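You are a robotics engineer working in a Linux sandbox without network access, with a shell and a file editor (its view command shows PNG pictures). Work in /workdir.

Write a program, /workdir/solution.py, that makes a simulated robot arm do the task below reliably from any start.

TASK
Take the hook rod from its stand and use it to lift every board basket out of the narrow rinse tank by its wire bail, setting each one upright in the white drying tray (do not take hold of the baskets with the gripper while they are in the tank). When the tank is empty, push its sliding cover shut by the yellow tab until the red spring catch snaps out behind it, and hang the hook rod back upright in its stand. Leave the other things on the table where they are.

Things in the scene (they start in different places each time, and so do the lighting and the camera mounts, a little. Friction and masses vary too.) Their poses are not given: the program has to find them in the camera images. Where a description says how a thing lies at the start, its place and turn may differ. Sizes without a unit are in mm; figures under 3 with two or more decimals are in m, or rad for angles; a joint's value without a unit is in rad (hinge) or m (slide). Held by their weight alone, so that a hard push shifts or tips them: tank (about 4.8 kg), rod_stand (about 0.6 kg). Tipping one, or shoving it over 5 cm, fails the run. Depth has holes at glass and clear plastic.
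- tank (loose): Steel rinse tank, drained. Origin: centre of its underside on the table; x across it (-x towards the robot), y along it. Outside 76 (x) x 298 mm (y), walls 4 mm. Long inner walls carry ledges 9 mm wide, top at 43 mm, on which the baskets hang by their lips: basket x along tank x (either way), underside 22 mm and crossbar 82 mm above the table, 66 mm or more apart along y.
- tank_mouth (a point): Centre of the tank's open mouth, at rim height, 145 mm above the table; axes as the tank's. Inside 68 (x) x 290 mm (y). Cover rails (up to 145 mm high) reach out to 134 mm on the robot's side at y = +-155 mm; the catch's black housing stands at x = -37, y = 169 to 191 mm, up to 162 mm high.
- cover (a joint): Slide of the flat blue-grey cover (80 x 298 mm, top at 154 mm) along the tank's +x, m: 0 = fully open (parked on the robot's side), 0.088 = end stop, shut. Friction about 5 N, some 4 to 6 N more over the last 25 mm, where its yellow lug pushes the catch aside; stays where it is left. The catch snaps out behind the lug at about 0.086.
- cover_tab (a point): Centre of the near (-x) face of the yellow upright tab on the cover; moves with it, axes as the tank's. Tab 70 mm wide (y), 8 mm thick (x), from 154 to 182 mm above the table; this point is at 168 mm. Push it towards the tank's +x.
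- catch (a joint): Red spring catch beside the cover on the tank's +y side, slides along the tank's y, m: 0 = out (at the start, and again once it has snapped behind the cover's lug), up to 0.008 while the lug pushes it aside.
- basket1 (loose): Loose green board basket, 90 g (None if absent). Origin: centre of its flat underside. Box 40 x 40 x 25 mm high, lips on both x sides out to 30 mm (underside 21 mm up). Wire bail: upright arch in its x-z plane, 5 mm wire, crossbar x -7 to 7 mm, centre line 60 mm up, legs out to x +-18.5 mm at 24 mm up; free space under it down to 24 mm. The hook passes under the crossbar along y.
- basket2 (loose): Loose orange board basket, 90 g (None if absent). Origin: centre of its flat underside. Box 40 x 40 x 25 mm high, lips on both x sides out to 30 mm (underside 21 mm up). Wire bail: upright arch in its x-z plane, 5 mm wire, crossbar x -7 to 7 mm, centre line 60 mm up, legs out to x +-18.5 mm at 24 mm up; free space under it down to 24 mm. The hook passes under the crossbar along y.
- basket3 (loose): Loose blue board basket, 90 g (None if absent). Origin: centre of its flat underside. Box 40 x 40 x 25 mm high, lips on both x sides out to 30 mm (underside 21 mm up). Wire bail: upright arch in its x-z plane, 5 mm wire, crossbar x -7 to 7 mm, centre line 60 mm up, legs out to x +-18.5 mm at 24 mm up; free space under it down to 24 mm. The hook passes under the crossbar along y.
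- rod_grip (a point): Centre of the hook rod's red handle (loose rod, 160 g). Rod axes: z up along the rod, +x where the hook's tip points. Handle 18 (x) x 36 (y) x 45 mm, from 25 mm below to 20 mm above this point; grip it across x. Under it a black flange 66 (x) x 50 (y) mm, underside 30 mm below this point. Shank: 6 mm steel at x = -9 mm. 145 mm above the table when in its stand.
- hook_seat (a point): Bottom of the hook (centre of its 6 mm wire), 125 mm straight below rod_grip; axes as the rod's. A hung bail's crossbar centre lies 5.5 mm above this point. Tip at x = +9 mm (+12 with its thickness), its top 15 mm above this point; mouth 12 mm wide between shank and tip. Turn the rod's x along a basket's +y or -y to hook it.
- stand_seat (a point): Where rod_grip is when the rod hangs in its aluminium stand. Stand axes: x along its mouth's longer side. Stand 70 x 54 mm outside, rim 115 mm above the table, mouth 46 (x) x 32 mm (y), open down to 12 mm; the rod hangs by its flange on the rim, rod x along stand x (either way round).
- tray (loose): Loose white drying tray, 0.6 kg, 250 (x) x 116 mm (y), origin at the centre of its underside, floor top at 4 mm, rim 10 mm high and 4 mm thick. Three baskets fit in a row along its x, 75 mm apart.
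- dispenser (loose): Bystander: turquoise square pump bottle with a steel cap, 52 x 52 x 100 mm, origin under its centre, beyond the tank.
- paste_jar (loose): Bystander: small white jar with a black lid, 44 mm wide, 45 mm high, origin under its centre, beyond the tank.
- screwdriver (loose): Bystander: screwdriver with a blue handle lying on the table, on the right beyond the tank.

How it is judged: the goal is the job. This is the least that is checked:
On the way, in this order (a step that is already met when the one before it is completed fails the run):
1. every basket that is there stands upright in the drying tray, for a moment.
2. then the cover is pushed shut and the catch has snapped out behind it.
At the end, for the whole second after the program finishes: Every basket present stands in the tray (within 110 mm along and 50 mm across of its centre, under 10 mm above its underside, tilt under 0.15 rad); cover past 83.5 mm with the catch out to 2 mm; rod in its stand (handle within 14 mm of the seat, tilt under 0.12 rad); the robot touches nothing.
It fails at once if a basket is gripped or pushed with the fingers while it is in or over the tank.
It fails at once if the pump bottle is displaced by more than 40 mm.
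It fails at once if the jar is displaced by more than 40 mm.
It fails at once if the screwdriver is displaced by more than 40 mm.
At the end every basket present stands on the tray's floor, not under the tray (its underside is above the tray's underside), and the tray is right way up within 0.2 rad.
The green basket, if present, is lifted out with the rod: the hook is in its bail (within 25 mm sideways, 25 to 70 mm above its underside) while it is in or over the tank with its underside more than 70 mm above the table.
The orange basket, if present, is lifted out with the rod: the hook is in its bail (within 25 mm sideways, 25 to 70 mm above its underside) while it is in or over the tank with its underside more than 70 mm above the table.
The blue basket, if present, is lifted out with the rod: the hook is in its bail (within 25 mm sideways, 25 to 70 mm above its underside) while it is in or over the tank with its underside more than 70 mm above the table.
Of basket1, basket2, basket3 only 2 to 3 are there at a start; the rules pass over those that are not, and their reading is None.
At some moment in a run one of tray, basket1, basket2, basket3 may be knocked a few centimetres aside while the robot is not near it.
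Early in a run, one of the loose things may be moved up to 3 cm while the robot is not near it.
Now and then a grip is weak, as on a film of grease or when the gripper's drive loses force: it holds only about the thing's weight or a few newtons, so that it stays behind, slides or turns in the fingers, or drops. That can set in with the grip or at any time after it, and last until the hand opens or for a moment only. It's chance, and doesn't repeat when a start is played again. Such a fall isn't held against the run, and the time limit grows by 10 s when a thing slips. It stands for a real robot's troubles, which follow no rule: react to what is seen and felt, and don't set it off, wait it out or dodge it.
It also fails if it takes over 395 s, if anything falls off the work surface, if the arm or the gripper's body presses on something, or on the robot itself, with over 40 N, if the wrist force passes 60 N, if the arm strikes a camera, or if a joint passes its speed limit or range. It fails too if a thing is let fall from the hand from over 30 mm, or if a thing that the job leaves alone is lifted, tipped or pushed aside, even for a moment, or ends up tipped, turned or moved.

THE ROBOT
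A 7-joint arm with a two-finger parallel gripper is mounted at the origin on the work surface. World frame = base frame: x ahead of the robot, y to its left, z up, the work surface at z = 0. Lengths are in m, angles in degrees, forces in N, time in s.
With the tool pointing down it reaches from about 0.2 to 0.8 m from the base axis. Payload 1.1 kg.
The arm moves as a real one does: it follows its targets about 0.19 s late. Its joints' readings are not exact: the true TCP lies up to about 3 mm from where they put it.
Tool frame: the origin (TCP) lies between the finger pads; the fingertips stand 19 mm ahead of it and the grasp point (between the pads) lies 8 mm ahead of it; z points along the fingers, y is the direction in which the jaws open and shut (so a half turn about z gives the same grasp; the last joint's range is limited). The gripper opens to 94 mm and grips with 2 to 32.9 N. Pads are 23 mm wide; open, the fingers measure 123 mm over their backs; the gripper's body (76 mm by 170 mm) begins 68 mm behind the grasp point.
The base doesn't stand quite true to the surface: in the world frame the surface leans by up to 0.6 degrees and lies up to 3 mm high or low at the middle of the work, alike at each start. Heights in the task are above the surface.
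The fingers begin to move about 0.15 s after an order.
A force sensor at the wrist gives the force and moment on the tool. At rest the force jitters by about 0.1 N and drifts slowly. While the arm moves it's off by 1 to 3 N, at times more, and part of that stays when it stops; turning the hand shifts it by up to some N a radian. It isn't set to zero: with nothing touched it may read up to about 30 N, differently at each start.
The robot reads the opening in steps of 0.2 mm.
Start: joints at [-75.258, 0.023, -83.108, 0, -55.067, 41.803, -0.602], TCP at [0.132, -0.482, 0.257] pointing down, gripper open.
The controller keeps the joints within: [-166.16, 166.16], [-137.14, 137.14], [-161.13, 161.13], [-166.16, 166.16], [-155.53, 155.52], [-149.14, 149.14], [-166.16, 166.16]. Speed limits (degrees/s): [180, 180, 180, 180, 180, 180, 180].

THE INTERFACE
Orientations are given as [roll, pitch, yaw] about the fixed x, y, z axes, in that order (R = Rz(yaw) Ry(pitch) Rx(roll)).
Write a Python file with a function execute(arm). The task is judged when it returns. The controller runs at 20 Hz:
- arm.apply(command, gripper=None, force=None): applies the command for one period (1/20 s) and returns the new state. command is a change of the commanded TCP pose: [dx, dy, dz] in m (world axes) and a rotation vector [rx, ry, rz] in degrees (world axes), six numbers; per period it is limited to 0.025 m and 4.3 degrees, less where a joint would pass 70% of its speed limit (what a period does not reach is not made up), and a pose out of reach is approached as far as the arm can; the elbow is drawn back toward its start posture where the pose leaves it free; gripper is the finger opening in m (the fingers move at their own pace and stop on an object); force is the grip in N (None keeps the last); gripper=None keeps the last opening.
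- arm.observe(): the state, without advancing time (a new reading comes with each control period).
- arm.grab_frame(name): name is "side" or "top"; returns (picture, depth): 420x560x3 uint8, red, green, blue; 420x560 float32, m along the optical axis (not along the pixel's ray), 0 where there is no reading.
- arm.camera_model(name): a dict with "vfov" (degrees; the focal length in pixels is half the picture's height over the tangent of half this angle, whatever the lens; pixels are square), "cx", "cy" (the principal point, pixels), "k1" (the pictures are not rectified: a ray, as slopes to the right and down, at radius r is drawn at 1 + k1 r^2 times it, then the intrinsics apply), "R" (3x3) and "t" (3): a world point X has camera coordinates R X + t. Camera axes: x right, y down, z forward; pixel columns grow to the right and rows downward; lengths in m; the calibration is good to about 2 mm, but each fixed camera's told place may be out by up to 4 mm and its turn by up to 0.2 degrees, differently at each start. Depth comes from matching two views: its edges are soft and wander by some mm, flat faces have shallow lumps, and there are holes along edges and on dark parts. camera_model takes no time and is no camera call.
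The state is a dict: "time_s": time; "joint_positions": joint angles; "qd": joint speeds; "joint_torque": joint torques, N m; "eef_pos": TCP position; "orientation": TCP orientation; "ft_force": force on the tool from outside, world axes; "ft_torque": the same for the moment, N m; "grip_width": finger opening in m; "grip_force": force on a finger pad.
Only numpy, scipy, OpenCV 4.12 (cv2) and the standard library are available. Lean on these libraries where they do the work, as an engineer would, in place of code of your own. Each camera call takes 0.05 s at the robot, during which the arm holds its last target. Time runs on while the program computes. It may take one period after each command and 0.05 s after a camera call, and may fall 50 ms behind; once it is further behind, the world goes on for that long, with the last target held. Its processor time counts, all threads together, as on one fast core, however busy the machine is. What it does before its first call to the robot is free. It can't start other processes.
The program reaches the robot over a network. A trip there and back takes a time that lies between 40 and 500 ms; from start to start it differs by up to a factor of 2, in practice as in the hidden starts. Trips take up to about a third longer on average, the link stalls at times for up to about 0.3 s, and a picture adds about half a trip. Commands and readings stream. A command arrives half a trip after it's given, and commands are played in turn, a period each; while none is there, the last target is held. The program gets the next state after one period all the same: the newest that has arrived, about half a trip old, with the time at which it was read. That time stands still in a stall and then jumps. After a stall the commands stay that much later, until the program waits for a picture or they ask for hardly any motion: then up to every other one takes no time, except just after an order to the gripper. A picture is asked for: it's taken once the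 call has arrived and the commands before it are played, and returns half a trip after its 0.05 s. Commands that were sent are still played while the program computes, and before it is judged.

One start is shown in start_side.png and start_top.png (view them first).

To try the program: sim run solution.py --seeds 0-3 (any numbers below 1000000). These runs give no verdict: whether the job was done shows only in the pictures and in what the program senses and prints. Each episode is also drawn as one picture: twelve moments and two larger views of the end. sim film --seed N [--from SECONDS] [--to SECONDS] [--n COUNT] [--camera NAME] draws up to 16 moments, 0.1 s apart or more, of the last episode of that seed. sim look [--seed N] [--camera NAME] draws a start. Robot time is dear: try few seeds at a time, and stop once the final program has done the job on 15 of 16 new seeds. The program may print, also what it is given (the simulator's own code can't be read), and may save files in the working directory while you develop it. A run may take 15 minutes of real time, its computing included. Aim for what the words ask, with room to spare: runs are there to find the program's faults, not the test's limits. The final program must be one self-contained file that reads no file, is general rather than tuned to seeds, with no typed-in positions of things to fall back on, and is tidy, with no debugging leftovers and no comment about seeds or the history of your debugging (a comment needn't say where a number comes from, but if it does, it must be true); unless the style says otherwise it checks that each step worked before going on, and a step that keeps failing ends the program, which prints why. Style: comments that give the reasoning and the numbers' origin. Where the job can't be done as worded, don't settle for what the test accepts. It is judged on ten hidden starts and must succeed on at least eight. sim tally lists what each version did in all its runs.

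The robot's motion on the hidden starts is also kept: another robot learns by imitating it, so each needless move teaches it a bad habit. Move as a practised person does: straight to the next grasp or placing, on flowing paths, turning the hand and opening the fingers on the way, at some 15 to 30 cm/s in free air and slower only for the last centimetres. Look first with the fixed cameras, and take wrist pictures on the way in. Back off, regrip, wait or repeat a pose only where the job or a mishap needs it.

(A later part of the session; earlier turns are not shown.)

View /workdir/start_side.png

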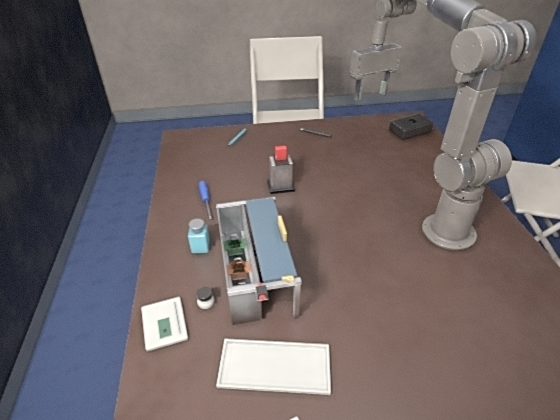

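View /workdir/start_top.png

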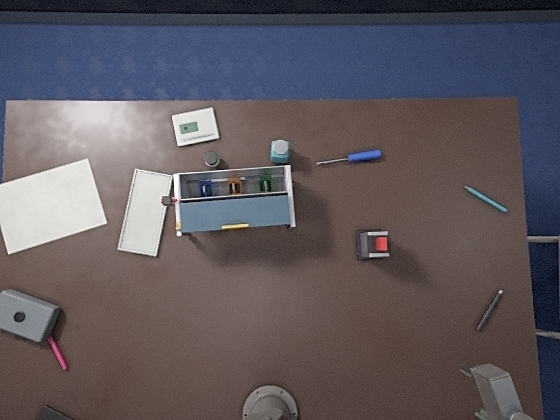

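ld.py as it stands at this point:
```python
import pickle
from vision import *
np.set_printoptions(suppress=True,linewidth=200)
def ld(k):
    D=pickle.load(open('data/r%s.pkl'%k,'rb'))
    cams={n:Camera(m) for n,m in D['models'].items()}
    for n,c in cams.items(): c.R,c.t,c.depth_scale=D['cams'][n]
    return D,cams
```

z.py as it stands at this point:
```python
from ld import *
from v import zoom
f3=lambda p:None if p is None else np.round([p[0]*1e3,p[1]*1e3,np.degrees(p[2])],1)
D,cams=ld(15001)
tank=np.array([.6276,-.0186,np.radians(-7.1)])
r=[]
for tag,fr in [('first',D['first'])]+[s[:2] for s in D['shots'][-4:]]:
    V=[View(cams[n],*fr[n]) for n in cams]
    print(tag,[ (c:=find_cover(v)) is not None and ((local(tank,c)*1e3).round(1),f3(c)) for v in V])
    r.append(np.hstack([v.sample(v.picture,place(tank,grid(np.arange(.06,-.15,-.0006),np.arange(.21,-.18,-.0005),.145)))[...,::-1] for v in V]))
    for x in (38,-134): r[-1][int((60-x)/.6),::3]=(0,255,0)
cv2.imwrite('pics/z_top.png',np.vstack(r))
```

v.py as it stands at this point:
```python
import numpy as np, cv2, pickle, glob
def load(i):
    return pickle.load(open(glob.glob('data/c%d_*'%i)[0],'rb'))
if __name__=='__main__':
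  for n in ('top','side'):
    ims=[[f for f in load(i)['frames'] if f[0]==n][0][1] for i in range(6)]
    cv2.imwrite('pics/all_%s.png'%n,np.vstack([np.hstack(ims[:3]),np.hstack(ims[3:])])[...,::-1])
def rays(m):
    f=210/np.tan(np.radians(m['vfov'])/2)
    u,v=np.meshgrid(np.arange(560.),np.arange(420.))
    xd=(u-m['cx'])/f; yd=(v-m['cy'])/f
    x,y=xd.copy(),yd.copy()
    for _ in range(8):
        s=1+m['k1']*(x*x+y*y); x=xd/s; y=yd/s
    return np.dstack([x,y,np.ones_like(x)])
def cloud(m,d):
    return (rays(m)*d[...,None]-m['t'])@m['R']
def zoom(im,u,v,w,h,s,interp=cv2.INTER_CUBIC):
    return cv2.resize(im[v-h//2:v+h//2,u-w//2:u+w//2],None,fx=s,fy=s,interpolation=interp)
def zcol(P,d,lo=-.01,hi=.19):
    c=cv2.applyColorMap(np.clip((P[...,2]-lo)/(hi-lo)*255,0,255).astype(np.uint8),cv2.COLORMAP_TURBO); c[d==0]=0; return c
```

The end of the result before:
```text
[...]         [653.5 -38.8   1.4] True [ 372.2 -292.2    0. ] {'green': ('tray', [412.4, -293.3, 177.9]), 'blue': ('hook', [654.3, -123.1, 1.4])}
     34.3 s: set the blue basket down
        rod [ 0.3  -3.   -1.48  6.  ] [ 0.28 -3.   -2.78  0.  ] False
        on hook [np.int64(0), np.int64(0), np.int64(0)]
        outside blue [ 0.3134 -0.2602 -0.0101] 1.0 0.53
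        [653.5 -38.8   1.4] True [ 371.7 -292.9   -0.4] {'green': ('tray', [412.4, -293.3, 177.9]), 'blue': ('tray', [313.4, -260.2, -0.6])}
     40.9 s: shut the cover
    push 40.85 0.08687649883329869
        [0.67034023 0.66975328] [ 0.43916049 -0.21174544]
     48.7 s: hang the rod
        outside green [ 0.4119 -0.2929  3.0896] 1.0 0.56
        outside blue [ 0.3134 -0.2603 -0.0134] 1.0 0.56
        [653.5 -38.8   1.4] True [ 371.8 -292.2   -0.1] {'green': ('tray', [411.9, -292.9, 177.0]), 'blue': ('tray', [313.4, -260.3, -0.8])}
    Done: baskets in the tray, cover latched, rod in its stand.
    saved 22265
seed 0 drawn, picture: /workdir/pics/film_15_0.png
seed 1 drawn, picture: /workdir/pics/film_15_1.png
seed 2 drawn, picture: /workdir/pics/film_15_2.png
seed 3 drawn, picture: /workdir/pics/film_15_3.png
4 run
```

```bash
cd /workdir; cat > ld.py <<'E'
import pickle
exec(open('p1.py').read()); exec(open('p2.py').read())
np.set_printoptions(suppress=True,linewidth=200)
f3=lambda p:None if p is None else np.round([p[0]*1e3,p[1]*1e3,np.degrees(p[2])],1)
def ld(k):
    D=pickle.load(open('data/s%s.pkl'%k,'rb'))
    cams={n:Camera(m) for n,m in D['models'].items()}
    for n,c in cams.items(): c.R,c.t,c.depth_scale=D['cams'][n]
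    return D,cams
E
cat > z.py <<'E'
from ld import *
for k,t0,t1 in ((15001,39.5,47),(22265,41,49.3)):
  D,cams=ld(k); tank=D['tank']
  for tg,p,s in D['log'][::3]:
    if t0<s['time_s']<t1: print(round(s['time_s'],2),(local(tank,tg)[0]*1e3+161).round(1),(local(tank,p)[0]*1e3+161).round(1),round(p[2]*1e3,1),s['ft_force'].round(1))
  print()
E
python3 z.py; sim film --seed 3 --from 35.2 --to 38.5 --n 12 --camera top
```

```text
39.52 -4.6 -4.5 332.8 [ -1.6  -2.6 -14.7]
39.67 -4.6 -4.5 332.8 [ -1.6  -2.7 -14.8]
39.8 -4.6 -4.5 332.8 [ -1.7  -2.6 -14.5]
39.98 -4.6 -2.2 329.5 [ -1.1  -2.6 -14. ]
40.12 -3.3 -2.8 306.4 [ -2.1  -2.3 -14. ]
40.28 1.9 -3.5 275.1 [ -1.7  -2.3 -15.7]
40.37 9.2 -4.0 264.7 [ -0.4  -2.8 -14.3]
40.58 16.7 -3.3 238.1 [ -1.7  -2.6 -15. ]
40.71 24.2 -2.0 214.2 [ -1.7  -2.4 -14.4]
40.84 31.7 1.1 204.3 [ -0.9  -2.9 -14.6]
41.02 39.2 6.2 195.2 [ -6.9  -2.2 -13.8]
41.14 46.6 10.4 195.1 [ -6.4  -2.7 -15.3]
41.3 52.7 21.0 195.6 [ -6.6  -3.3 -15.1]
41.48 56.5 26.8 195.7 [ -6.1  -2.6 -15.5]
41.6 59.5 34.5 195.8 [ -6.2  -0.9 -15.4]
41.77 62.5 43.6 196.3 [ -7.   -0.7 -16. ]
41.92 65.5 51.5 197.4 [ -6.   -0.4 -15.4]
42.03 68.5 55.9 198.0 [ -6.1  -0.8 -15.5]
42.21 71.5 57.1 198.1 [ -8.5   0.1 -13.7]
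42.38 74.5 60.6 198.1 [ -8.9   0.1 -12.8]
42.49 77.5 62.5 198.1 [ -9.6  -0.  -12.9]
42.67 80.5 65.7 198.0 [-10.6  -0.7 -12.6]
42.77 83.0 68.7 198.0 [-10.4  -0.1 -13.6]
42.98 84.7 71.1 197.9 [ -7.6  -1.1 -15. ]
43.11 86.2 76.0 197.9 [ -5.9  -2.  -15. ]
43.24 87.7 80.3 198.5 [ -5.9  -1.3 -14.8]
43.42 89.1 83.0 198.5 [ -5.2  -0.8 -14.1]
43.58 89.9 83.6 198.4 [ -9.6  -0.8 -12.5]
43.73 90.0 83.8 198.0 [-10.9  -0.8 -12.1]
43.8 90.0 84.8 197.9 [ -9.6  -1.1 -12.6]
44.02 90.0 84.8 197.9 [-10.2  -2.2 -12.7]
45.22 88.7 87.2 197.9 [-10.7  -1.8 -12.8]
45.37 81.6 87.2 197.9 [-10.7  -1.8 -12.8]
45.49 72.1 87.2 197.9 [-10.6  -1.8 -12.8]
45.64 68.3 87.1 197.9 [-10.7  -1.9 -12.8]
45.82 68.0 87.1 197.9 [ -6.3  -2.  -15.8]
45.95 68.0 86.6 198.6 [ -0.7  -2.4 -15.3]
46.04 68.0 82.9 202.0 [ -1.9  -2.9 -14.9]
46.28 68.0 67.8 225.1 [ -2.4  -2.8 -15.8]
46.41 68.0 68.6 250.0 [ -2.8  -2.2 -14.5]
46.57 67.8 68.7 281.5 [ -2.2  -3.3 -16.3]
46.73 66.6 68.9 313.0 [ -2.2  -3.3 -14.1]
46.88 64.6 68.5 330.1 [ -1.5  -2.6 -14.2]

41.1 -13.9 -13.8 332.8 [ 3.2 -1.  -1.3]
41.22 -13.9 -13.8 332.8 [ 3.1 -0.9 -1.5]
41.42 -13.9 -13.8 332.8 [ 3.1 -1.1 -1.4]
41.55 -13.9 -13.8 332.8 [ 3.1 -0.8 -1.5]
41.73 -13.3 -13.3 332.8 [ 3.4 -1.8 -0.9]
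41.88 -9.5 -11.6 315.4 [ 2.9 -2.2 -0.7]
42.03 -2.6 -12.3 285.4 [ 3.4 -0.6 -0.7]
42.18 4.9 -12.5 256.5 [ 3.6 -1.  -2.7]
42.29 12.4 -12.6 235.3 [ 3.  -0.9 -1.5]
42.44 19.9 -11.5 215.4 [ 3.5 -0.8 -2. ]
42.63 27.4 -6.2 200.4 [ 2.7 -0.3 -1. ]
42.78 34.9 -2.4 195.0 [-1.1 -1.1 -1.2]
42.83 42.4 -0.1 195.3 [-1.  -1.6 -2. ]
42.97 49.5 4.0 195.7 [-1.5 -0.4 -2.6]
43.23 54.5 19.3 197.1 [-1.4 -0.9 -2.2]
43.38 57.8 27.2 197.8 [-2.6 -1.1 -2.8]
43.53 60.8 35.1 198.1 [-1.4 -0.1 -3.2]
43.69 63.8 43.2 198.2 [-1.8 -1.3 -3. ]
43.81 66.8 49.6 198.2 [-1.9 -1.  -2.8]
43.96 69.8 53.8 198.3 [-1.4 -1.3 -2.4]
44.02 72.8 55.6 198.3 [-1.3 -0.8 -2.6]
44.17 75.8 58.1 198.4 [-3.9 -1.2 -0.8]
44.43 78.8 62.2 198.5 [-4.9 -1.5  0.4]
44.59 81.6 64.8 198.6 [-5.9 -1.4  0.8]
44.74 83.8 67.6 198.6 [-6.5 -1.7  1.3]
44.89 85.4 70.7 198.6 [-4.4 -1.6 -0.9]
45.0 86.9 74.1 198.5 [-3.5 -1.1 -1.3]
45.18 88.4 77.7 198.5 [ 1.4 -0.5 -2.3]
45.33 89.6 82.3 199.0 [-1.1 -1.2 -0.4]
45.43 90.0 83.4 199.0 [-1.2 -0.8 -0.2]
45.61 90.0 84.9 198.7 [-3.5 -1.   0.2]
45.78 90.0 85.1 198.1 [-5.7 -1.1  0.8]
47.46 89.9 86.0 197.5 [-8.4 -1.6  1.5]
47.61 87.1 86.0 197.5 [-8.4 -1.5  1.6]
47.71 78.2 86.0 197.5 [-8.5 -1.5  1.6]
47.84 70.1 86.0 197.5 [-8.3 -1.7  1.4]
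47.99 68.0 86.1 197.5 [-8.4 -1.5  1.4]
48.19 68.0 86.0 197.5 [-8.2 -1.5  1.5]
48.35 68.0 85.8 197.3 [ 2.  -0.5 -2.3]
48.4 68.0 84.8 199.5 [ 4.2 -0.2 -1.7]
48.51 68.0 82.0 202.8 [ 3.5 -0.1 -2.2]
48.74 68.0 68.1 228.0 [ 2.3 -0.8 -1.3]
48.95 69.3 68.9 267.5 [ 3.6 -1.2 -2.3]
49.11 73.4 69.1 296.5 [ 3.  -0.7 -2.2]
49.26 78.8 68.8 320.6 [ 3.6 -0.5  0. ]

picture: /workdir/pics/part_0_3.png
```

View /workdir/pics/part_0_3.png

```bash
cd /workdir; cat > z.py <<'E'
from ld import *
D,cams=ld(22265)
for tg,p,s in D['log'][::2]:
    if 34.3<s['time_s']<38.8: print(round(s['time_s'],2),(tg[:3]*1e3).round(1),(p[:3]*1e3).round(1),s['ft_force'].round(1))
from v import zoom
r=[]
for n,f,t,p,tg in D['shots']:
    if n=='side' and 20<t<42:
        u,v=cams[n].project(p[:3]-[0,0,.11]).astype(int); r.append(zoom(f[0][...,::-1],u,v,50,110,8))
cv2.imwrite('pics/z_side.png',np.hstack(r))
E
python3 z.py
```

View /workdir/pics/z_side.png

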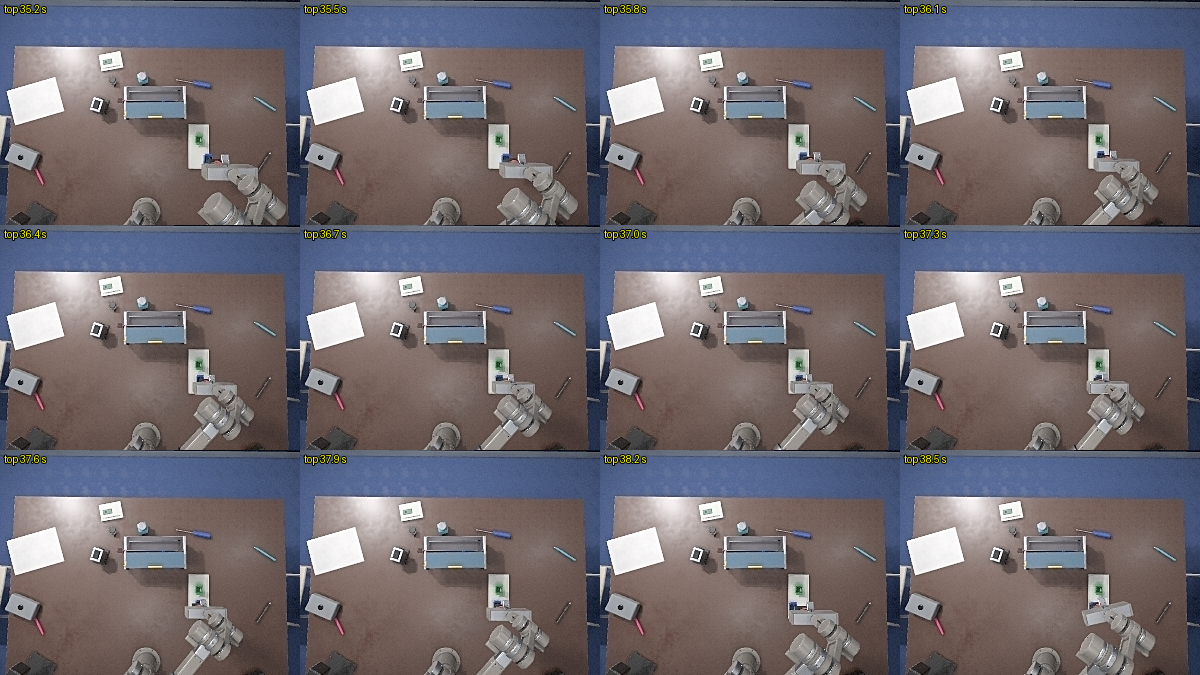

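```text
34.48 [ 327.8 -292.2  385.5] [ 327.8 -292.7  387.3] [ 3.8  0.3 -2.6]
34.57 [ 327.6 -292.2  379.6] [ 327.8 -292.7  387.3] [ 3.8  0.3 -2.7]
34.57 [ 327.4 -292.2  366.1] [ 327.8 -292.7  387.4] [ 3.8  0.3 -2.7]
34.66 [ 327.3 -292.2  347.4] [ 327.8 -292.7  387.4] [ 3.8  0.2 -2.7]
34.76 [ 327.3 -292.2  327.4] [ 327.8 -292.7  387.3] [ 3.9  0.2 -2.8]
34.98 [ 327.3 -292.2  307.4] [ 327.8 -292.7  387.3] [ 4.   0.2 -2.3]
35.08 [ 327.3 -292.2  287.4] [ 328.  -292.9  386.8] [ 3.3  0.1 -2.6]
35.2 [ 327.3 -292.2  267.4] [ 327.9 -292.8  385.1] [ 3.7 -0.1 -1.9]
35.3 [ 327.3 -292.2  247.4] [ 328.  -292.9  380.5] [ 3.8  0.7 -0.6]
35.35 [ 327.3 -292.2  228.7] [ 327.4 -292.9  371.9] [ 5.2  0.3 -2. ]
35.45 [ 327.3 -292.2  214. ] [ 326.7 -292.5  363.2] [ 3.1  0.2 -2.7]
35.61 [ 327.3 -292.2  204.4] [ 325.8 -291.9  347.3] [ 2.4 -0.6 -2.4]
35.71 [ 327.3 -292.2  197.9] [ 325.6 -291.7  317.5] [ 4.7 -0.6 -1.9]
35.8 [ 327.3 -292.2  191.9] [ 325.5 -291.7  299.4] [ 4.  -0.5 -2.1]
35.9 [ 327.3 -292.2  185.9] [ 325.5 -291.6  279.5] [ 3.7  0.6 -2.8]
36.01 [ 327.3 -292.2  179.9] [ 325.4 -291.6  258. ] [ 4.3  0.9 -2. ]
36.11 [ 327.3 -292.1  174.1] [ 325.2 -291.4  239.6] [ 3.6  0.7 -2.6]
36.19 [ 327.3 -290.8  169.3] [ 325.1 -291.2  226.8] [ 3.9  1.3 -2.2]
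36.29 [ 327.3 -287.4  166.7] [ 325.6 -291.7  215.6] [ 3.9  0.3 -1.6]
36.41 [ 327.3 -282.1  166. ] [ 326.5 -292.6  205.6] [ 3.6 -0.3 -2.8]
36.49 [ 327.3 -276.2  166. ] [ 326.8 -292.9  197.8] [ 3.1 -1.2 -1.7]
36.59 [ 327.3 -270.3  166.2] [ 327. -293.  192.] [ 2.9 -0.2 -2.3]
36.7 [ 327.3 -265.6  167.9] [ 326.9 -293.   185.4] [ 3.1  0.9 -1.3]
36.8 [ 327.3 -263.   172.5] [ 327.1 -293.2  178.9] [ 3.4  0.2 -1.2]
36.9 [ 327.3 -262.3  181.3] [ 326.6 -292.7  173.5] [ 3.4 -0.3 -0.8]
36.95 [ 327.3 -262.2  196.4] [ 325.4 -291.3  168.7] [ 3.9 -0.2 -1.4]
36.95 [ 327.3 -262.2  218.6] [ 325.4 -291.3  168.7] [ 3.9 -0.2 -1.4]
37.19 [ 327.3 -262.2  244.9] [ 326.8 -282.7  164.4] [ 4.1  0.1 -1.9]
37.31 [ 327.3 -262.2  271.9] [ 327.3 -276.3  165.7] [ 4.2  0.7 -1. ]
37.41 [ 327.7 -261.7  298. ] [ 327.4 -269.7  167.7] [ 4.3  0.4 -1.1]
37.49 [ 330.4 -257.8  318.5] [ 327.7 -266.7  169.7] [ 4.3 -0.1 -1. ]
37.59 [ 337.3 -247.8  329.2] [ 327.5 -264.7  171.5] [ 3.8 -0.1 -2.2]
37.69 [ 347.5 -232.9  331.9] [ 324.7 -261.3  175.5] [ 3.4  0.  -2.1]
37.79 [ 358.9 -216.5  332. ] [ 325.2 -261.3  189.1] [ 4.6 -0.1 -0.5]
37.89 [ 370.3 -200.   332. ] [ 326.4 -262.2  209.8] [ 4.3  0.2 -1.3]
37.99 [ 381.6 -183.5  332. ] [ 326.7 -262.5  233.8] [ 4.9  0.3 -1.5]
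38.08 [ 393. -167.  332.] [ 327.  -262.6  255.4] [ 4.7 -0.1 -1.4]
38.17 [ 404.4 -150.5  332. ] [ 327.5 -262.3  281.9] [ 4.   0.4 -1.3]
38.28 [ 415.8 -134.   332. ] [ 329.6 -259.6  308. ] [ 2.6 -0.5  1.1]
38.38 [ 427.2 -117.5  332. ] [ 334.4 -252.5  324.4] [ 2.3  0.7 -1.1]
38.45 [ 438.6 -101.   332. ] [ 340.1 -244.   331. ] [ 2.2  0.4 -0.6]
38.55 [449.9 -84.6 332. ] [ 348.7 -231.   334.5] [ 3.9 -1.   0.3]
38.71 [461.2 -68.2 332. ] [ 359.2 -215.4  335.5] [ 3.9 -0.1 -1.7]
38.79 [470.9 -54.2 332. ] [ 375.8 -189.4  335.7] [ 2.2 -0.9 -1.2]
```

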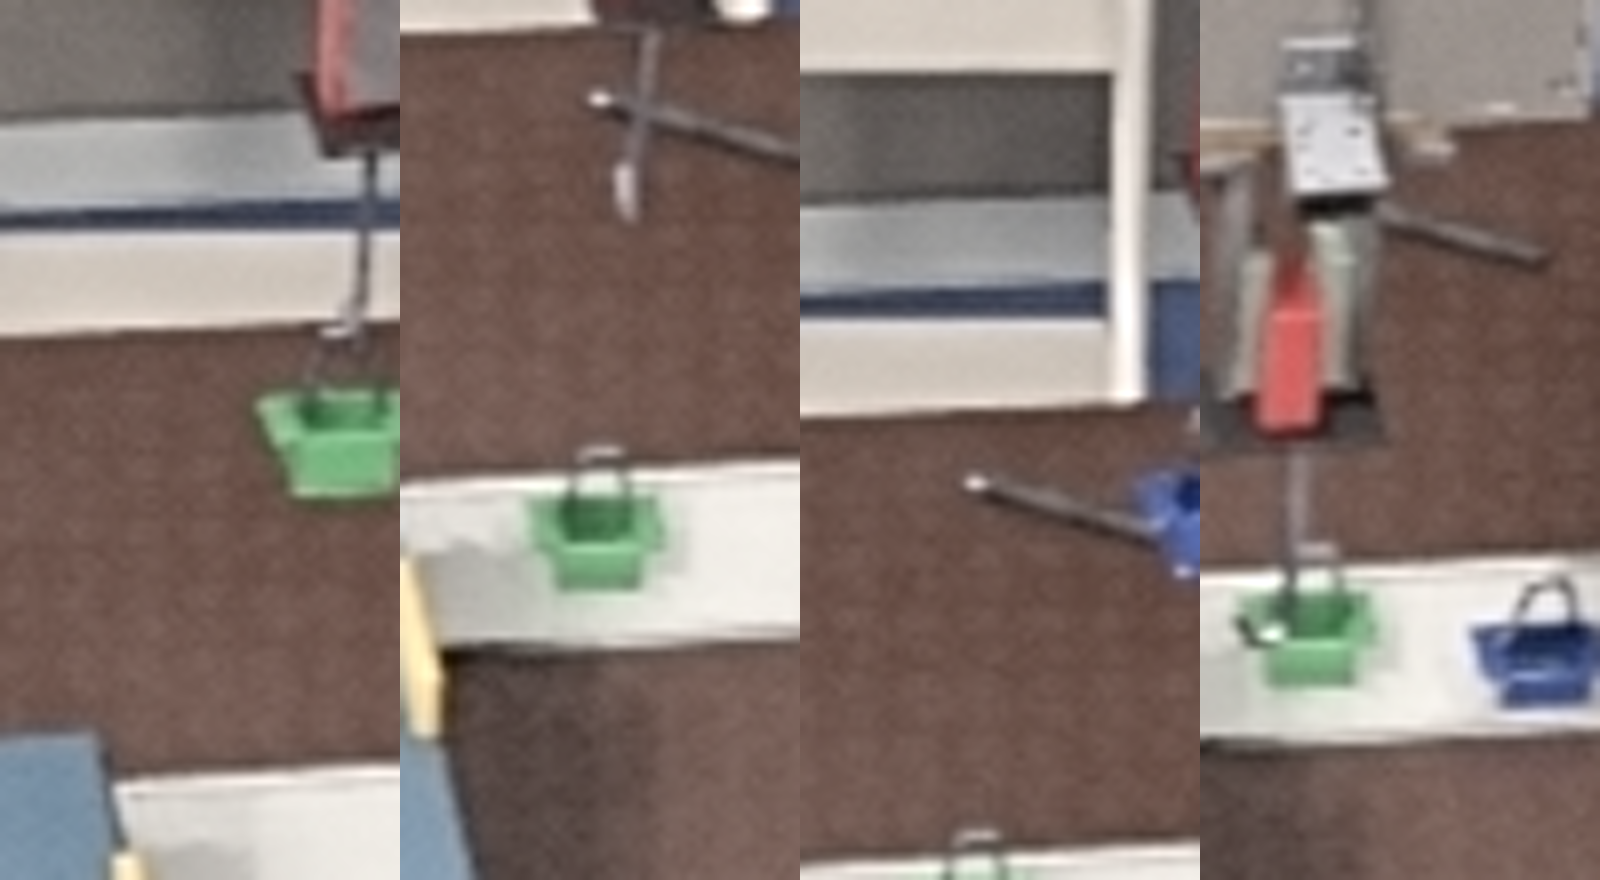

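```bash
cd /workdir; sim film --seed 3 --from 36.9 --to 39.9 --n 4 --camera top;  cp pics/part_*_3.png /tmp/ ; ls -t pics | head -2; python3 -c "
import cv2,glob,os
f=max(glob.glob('pics/part*'),key=os.path.getmtime); print(cv2.imread(f).shape)"; sim film --seed 3 --from 37.0 --to 40 --n 16 --camera side
```

```text
picture: /workdir/pics/part_1_3.png
part_1_3.png
z_side.png
(900, 1200, 3)
picture: /workdir/pics/part_2_3.png
```

View /workdir/pics/part_1_3.png

```bash
cd /workdir; python3 -c "
import cv2,numpy as np
im=cv2.imread('pics/part_2_3.png'); print(im.shape)
t=[cv2.resize(im[r*225+50:r*225+120,c*300+140:c*300+210],None,fx=6,fy=6,interpolation=cv2.INTER_CUBIC) for r in range(4) for c in range(4)]
cv2.imwrite('pics/z_side.png',np.vstack([np.hstack(t[i:i+4]) for i in (0,4,8,12)]))"
```

View /workdir/pics/z_side.png

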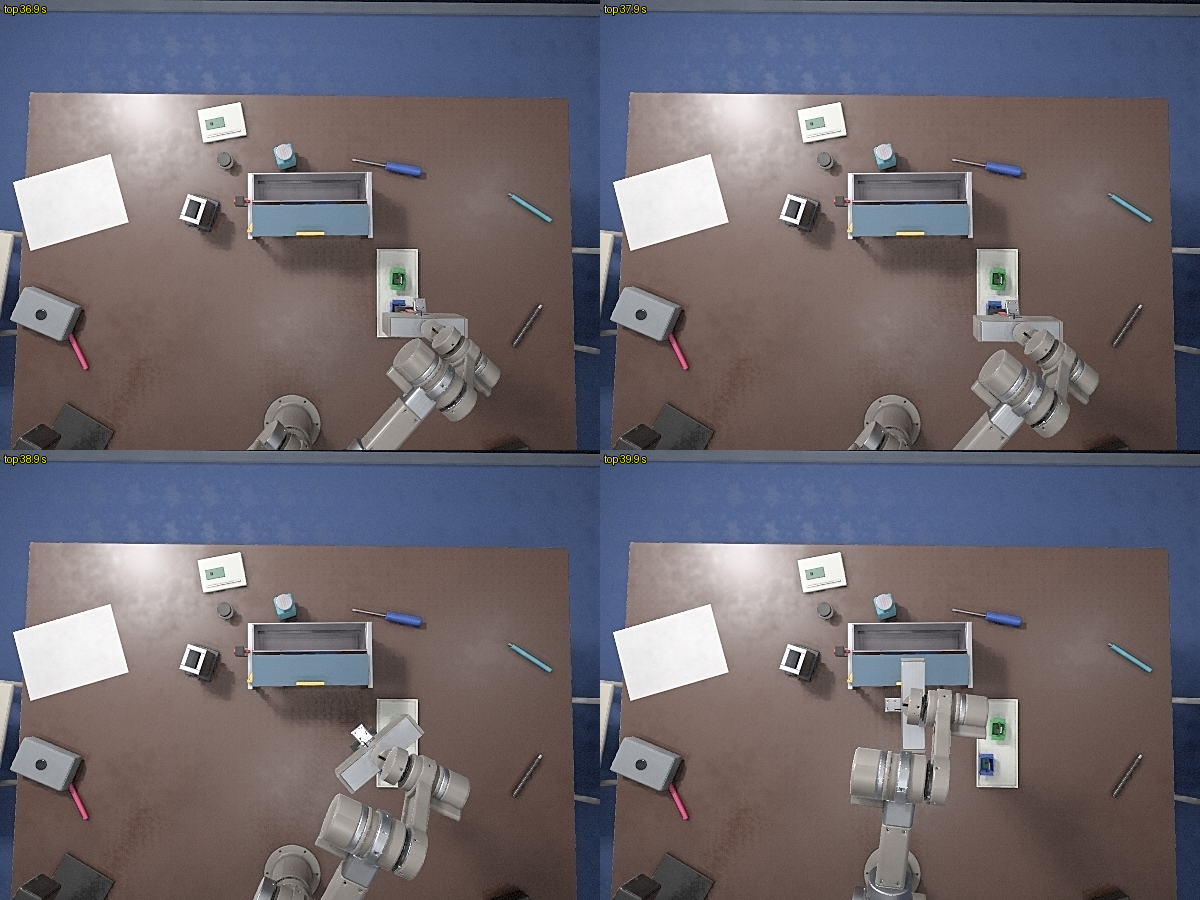

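```text
(900, 1200, 3)
```

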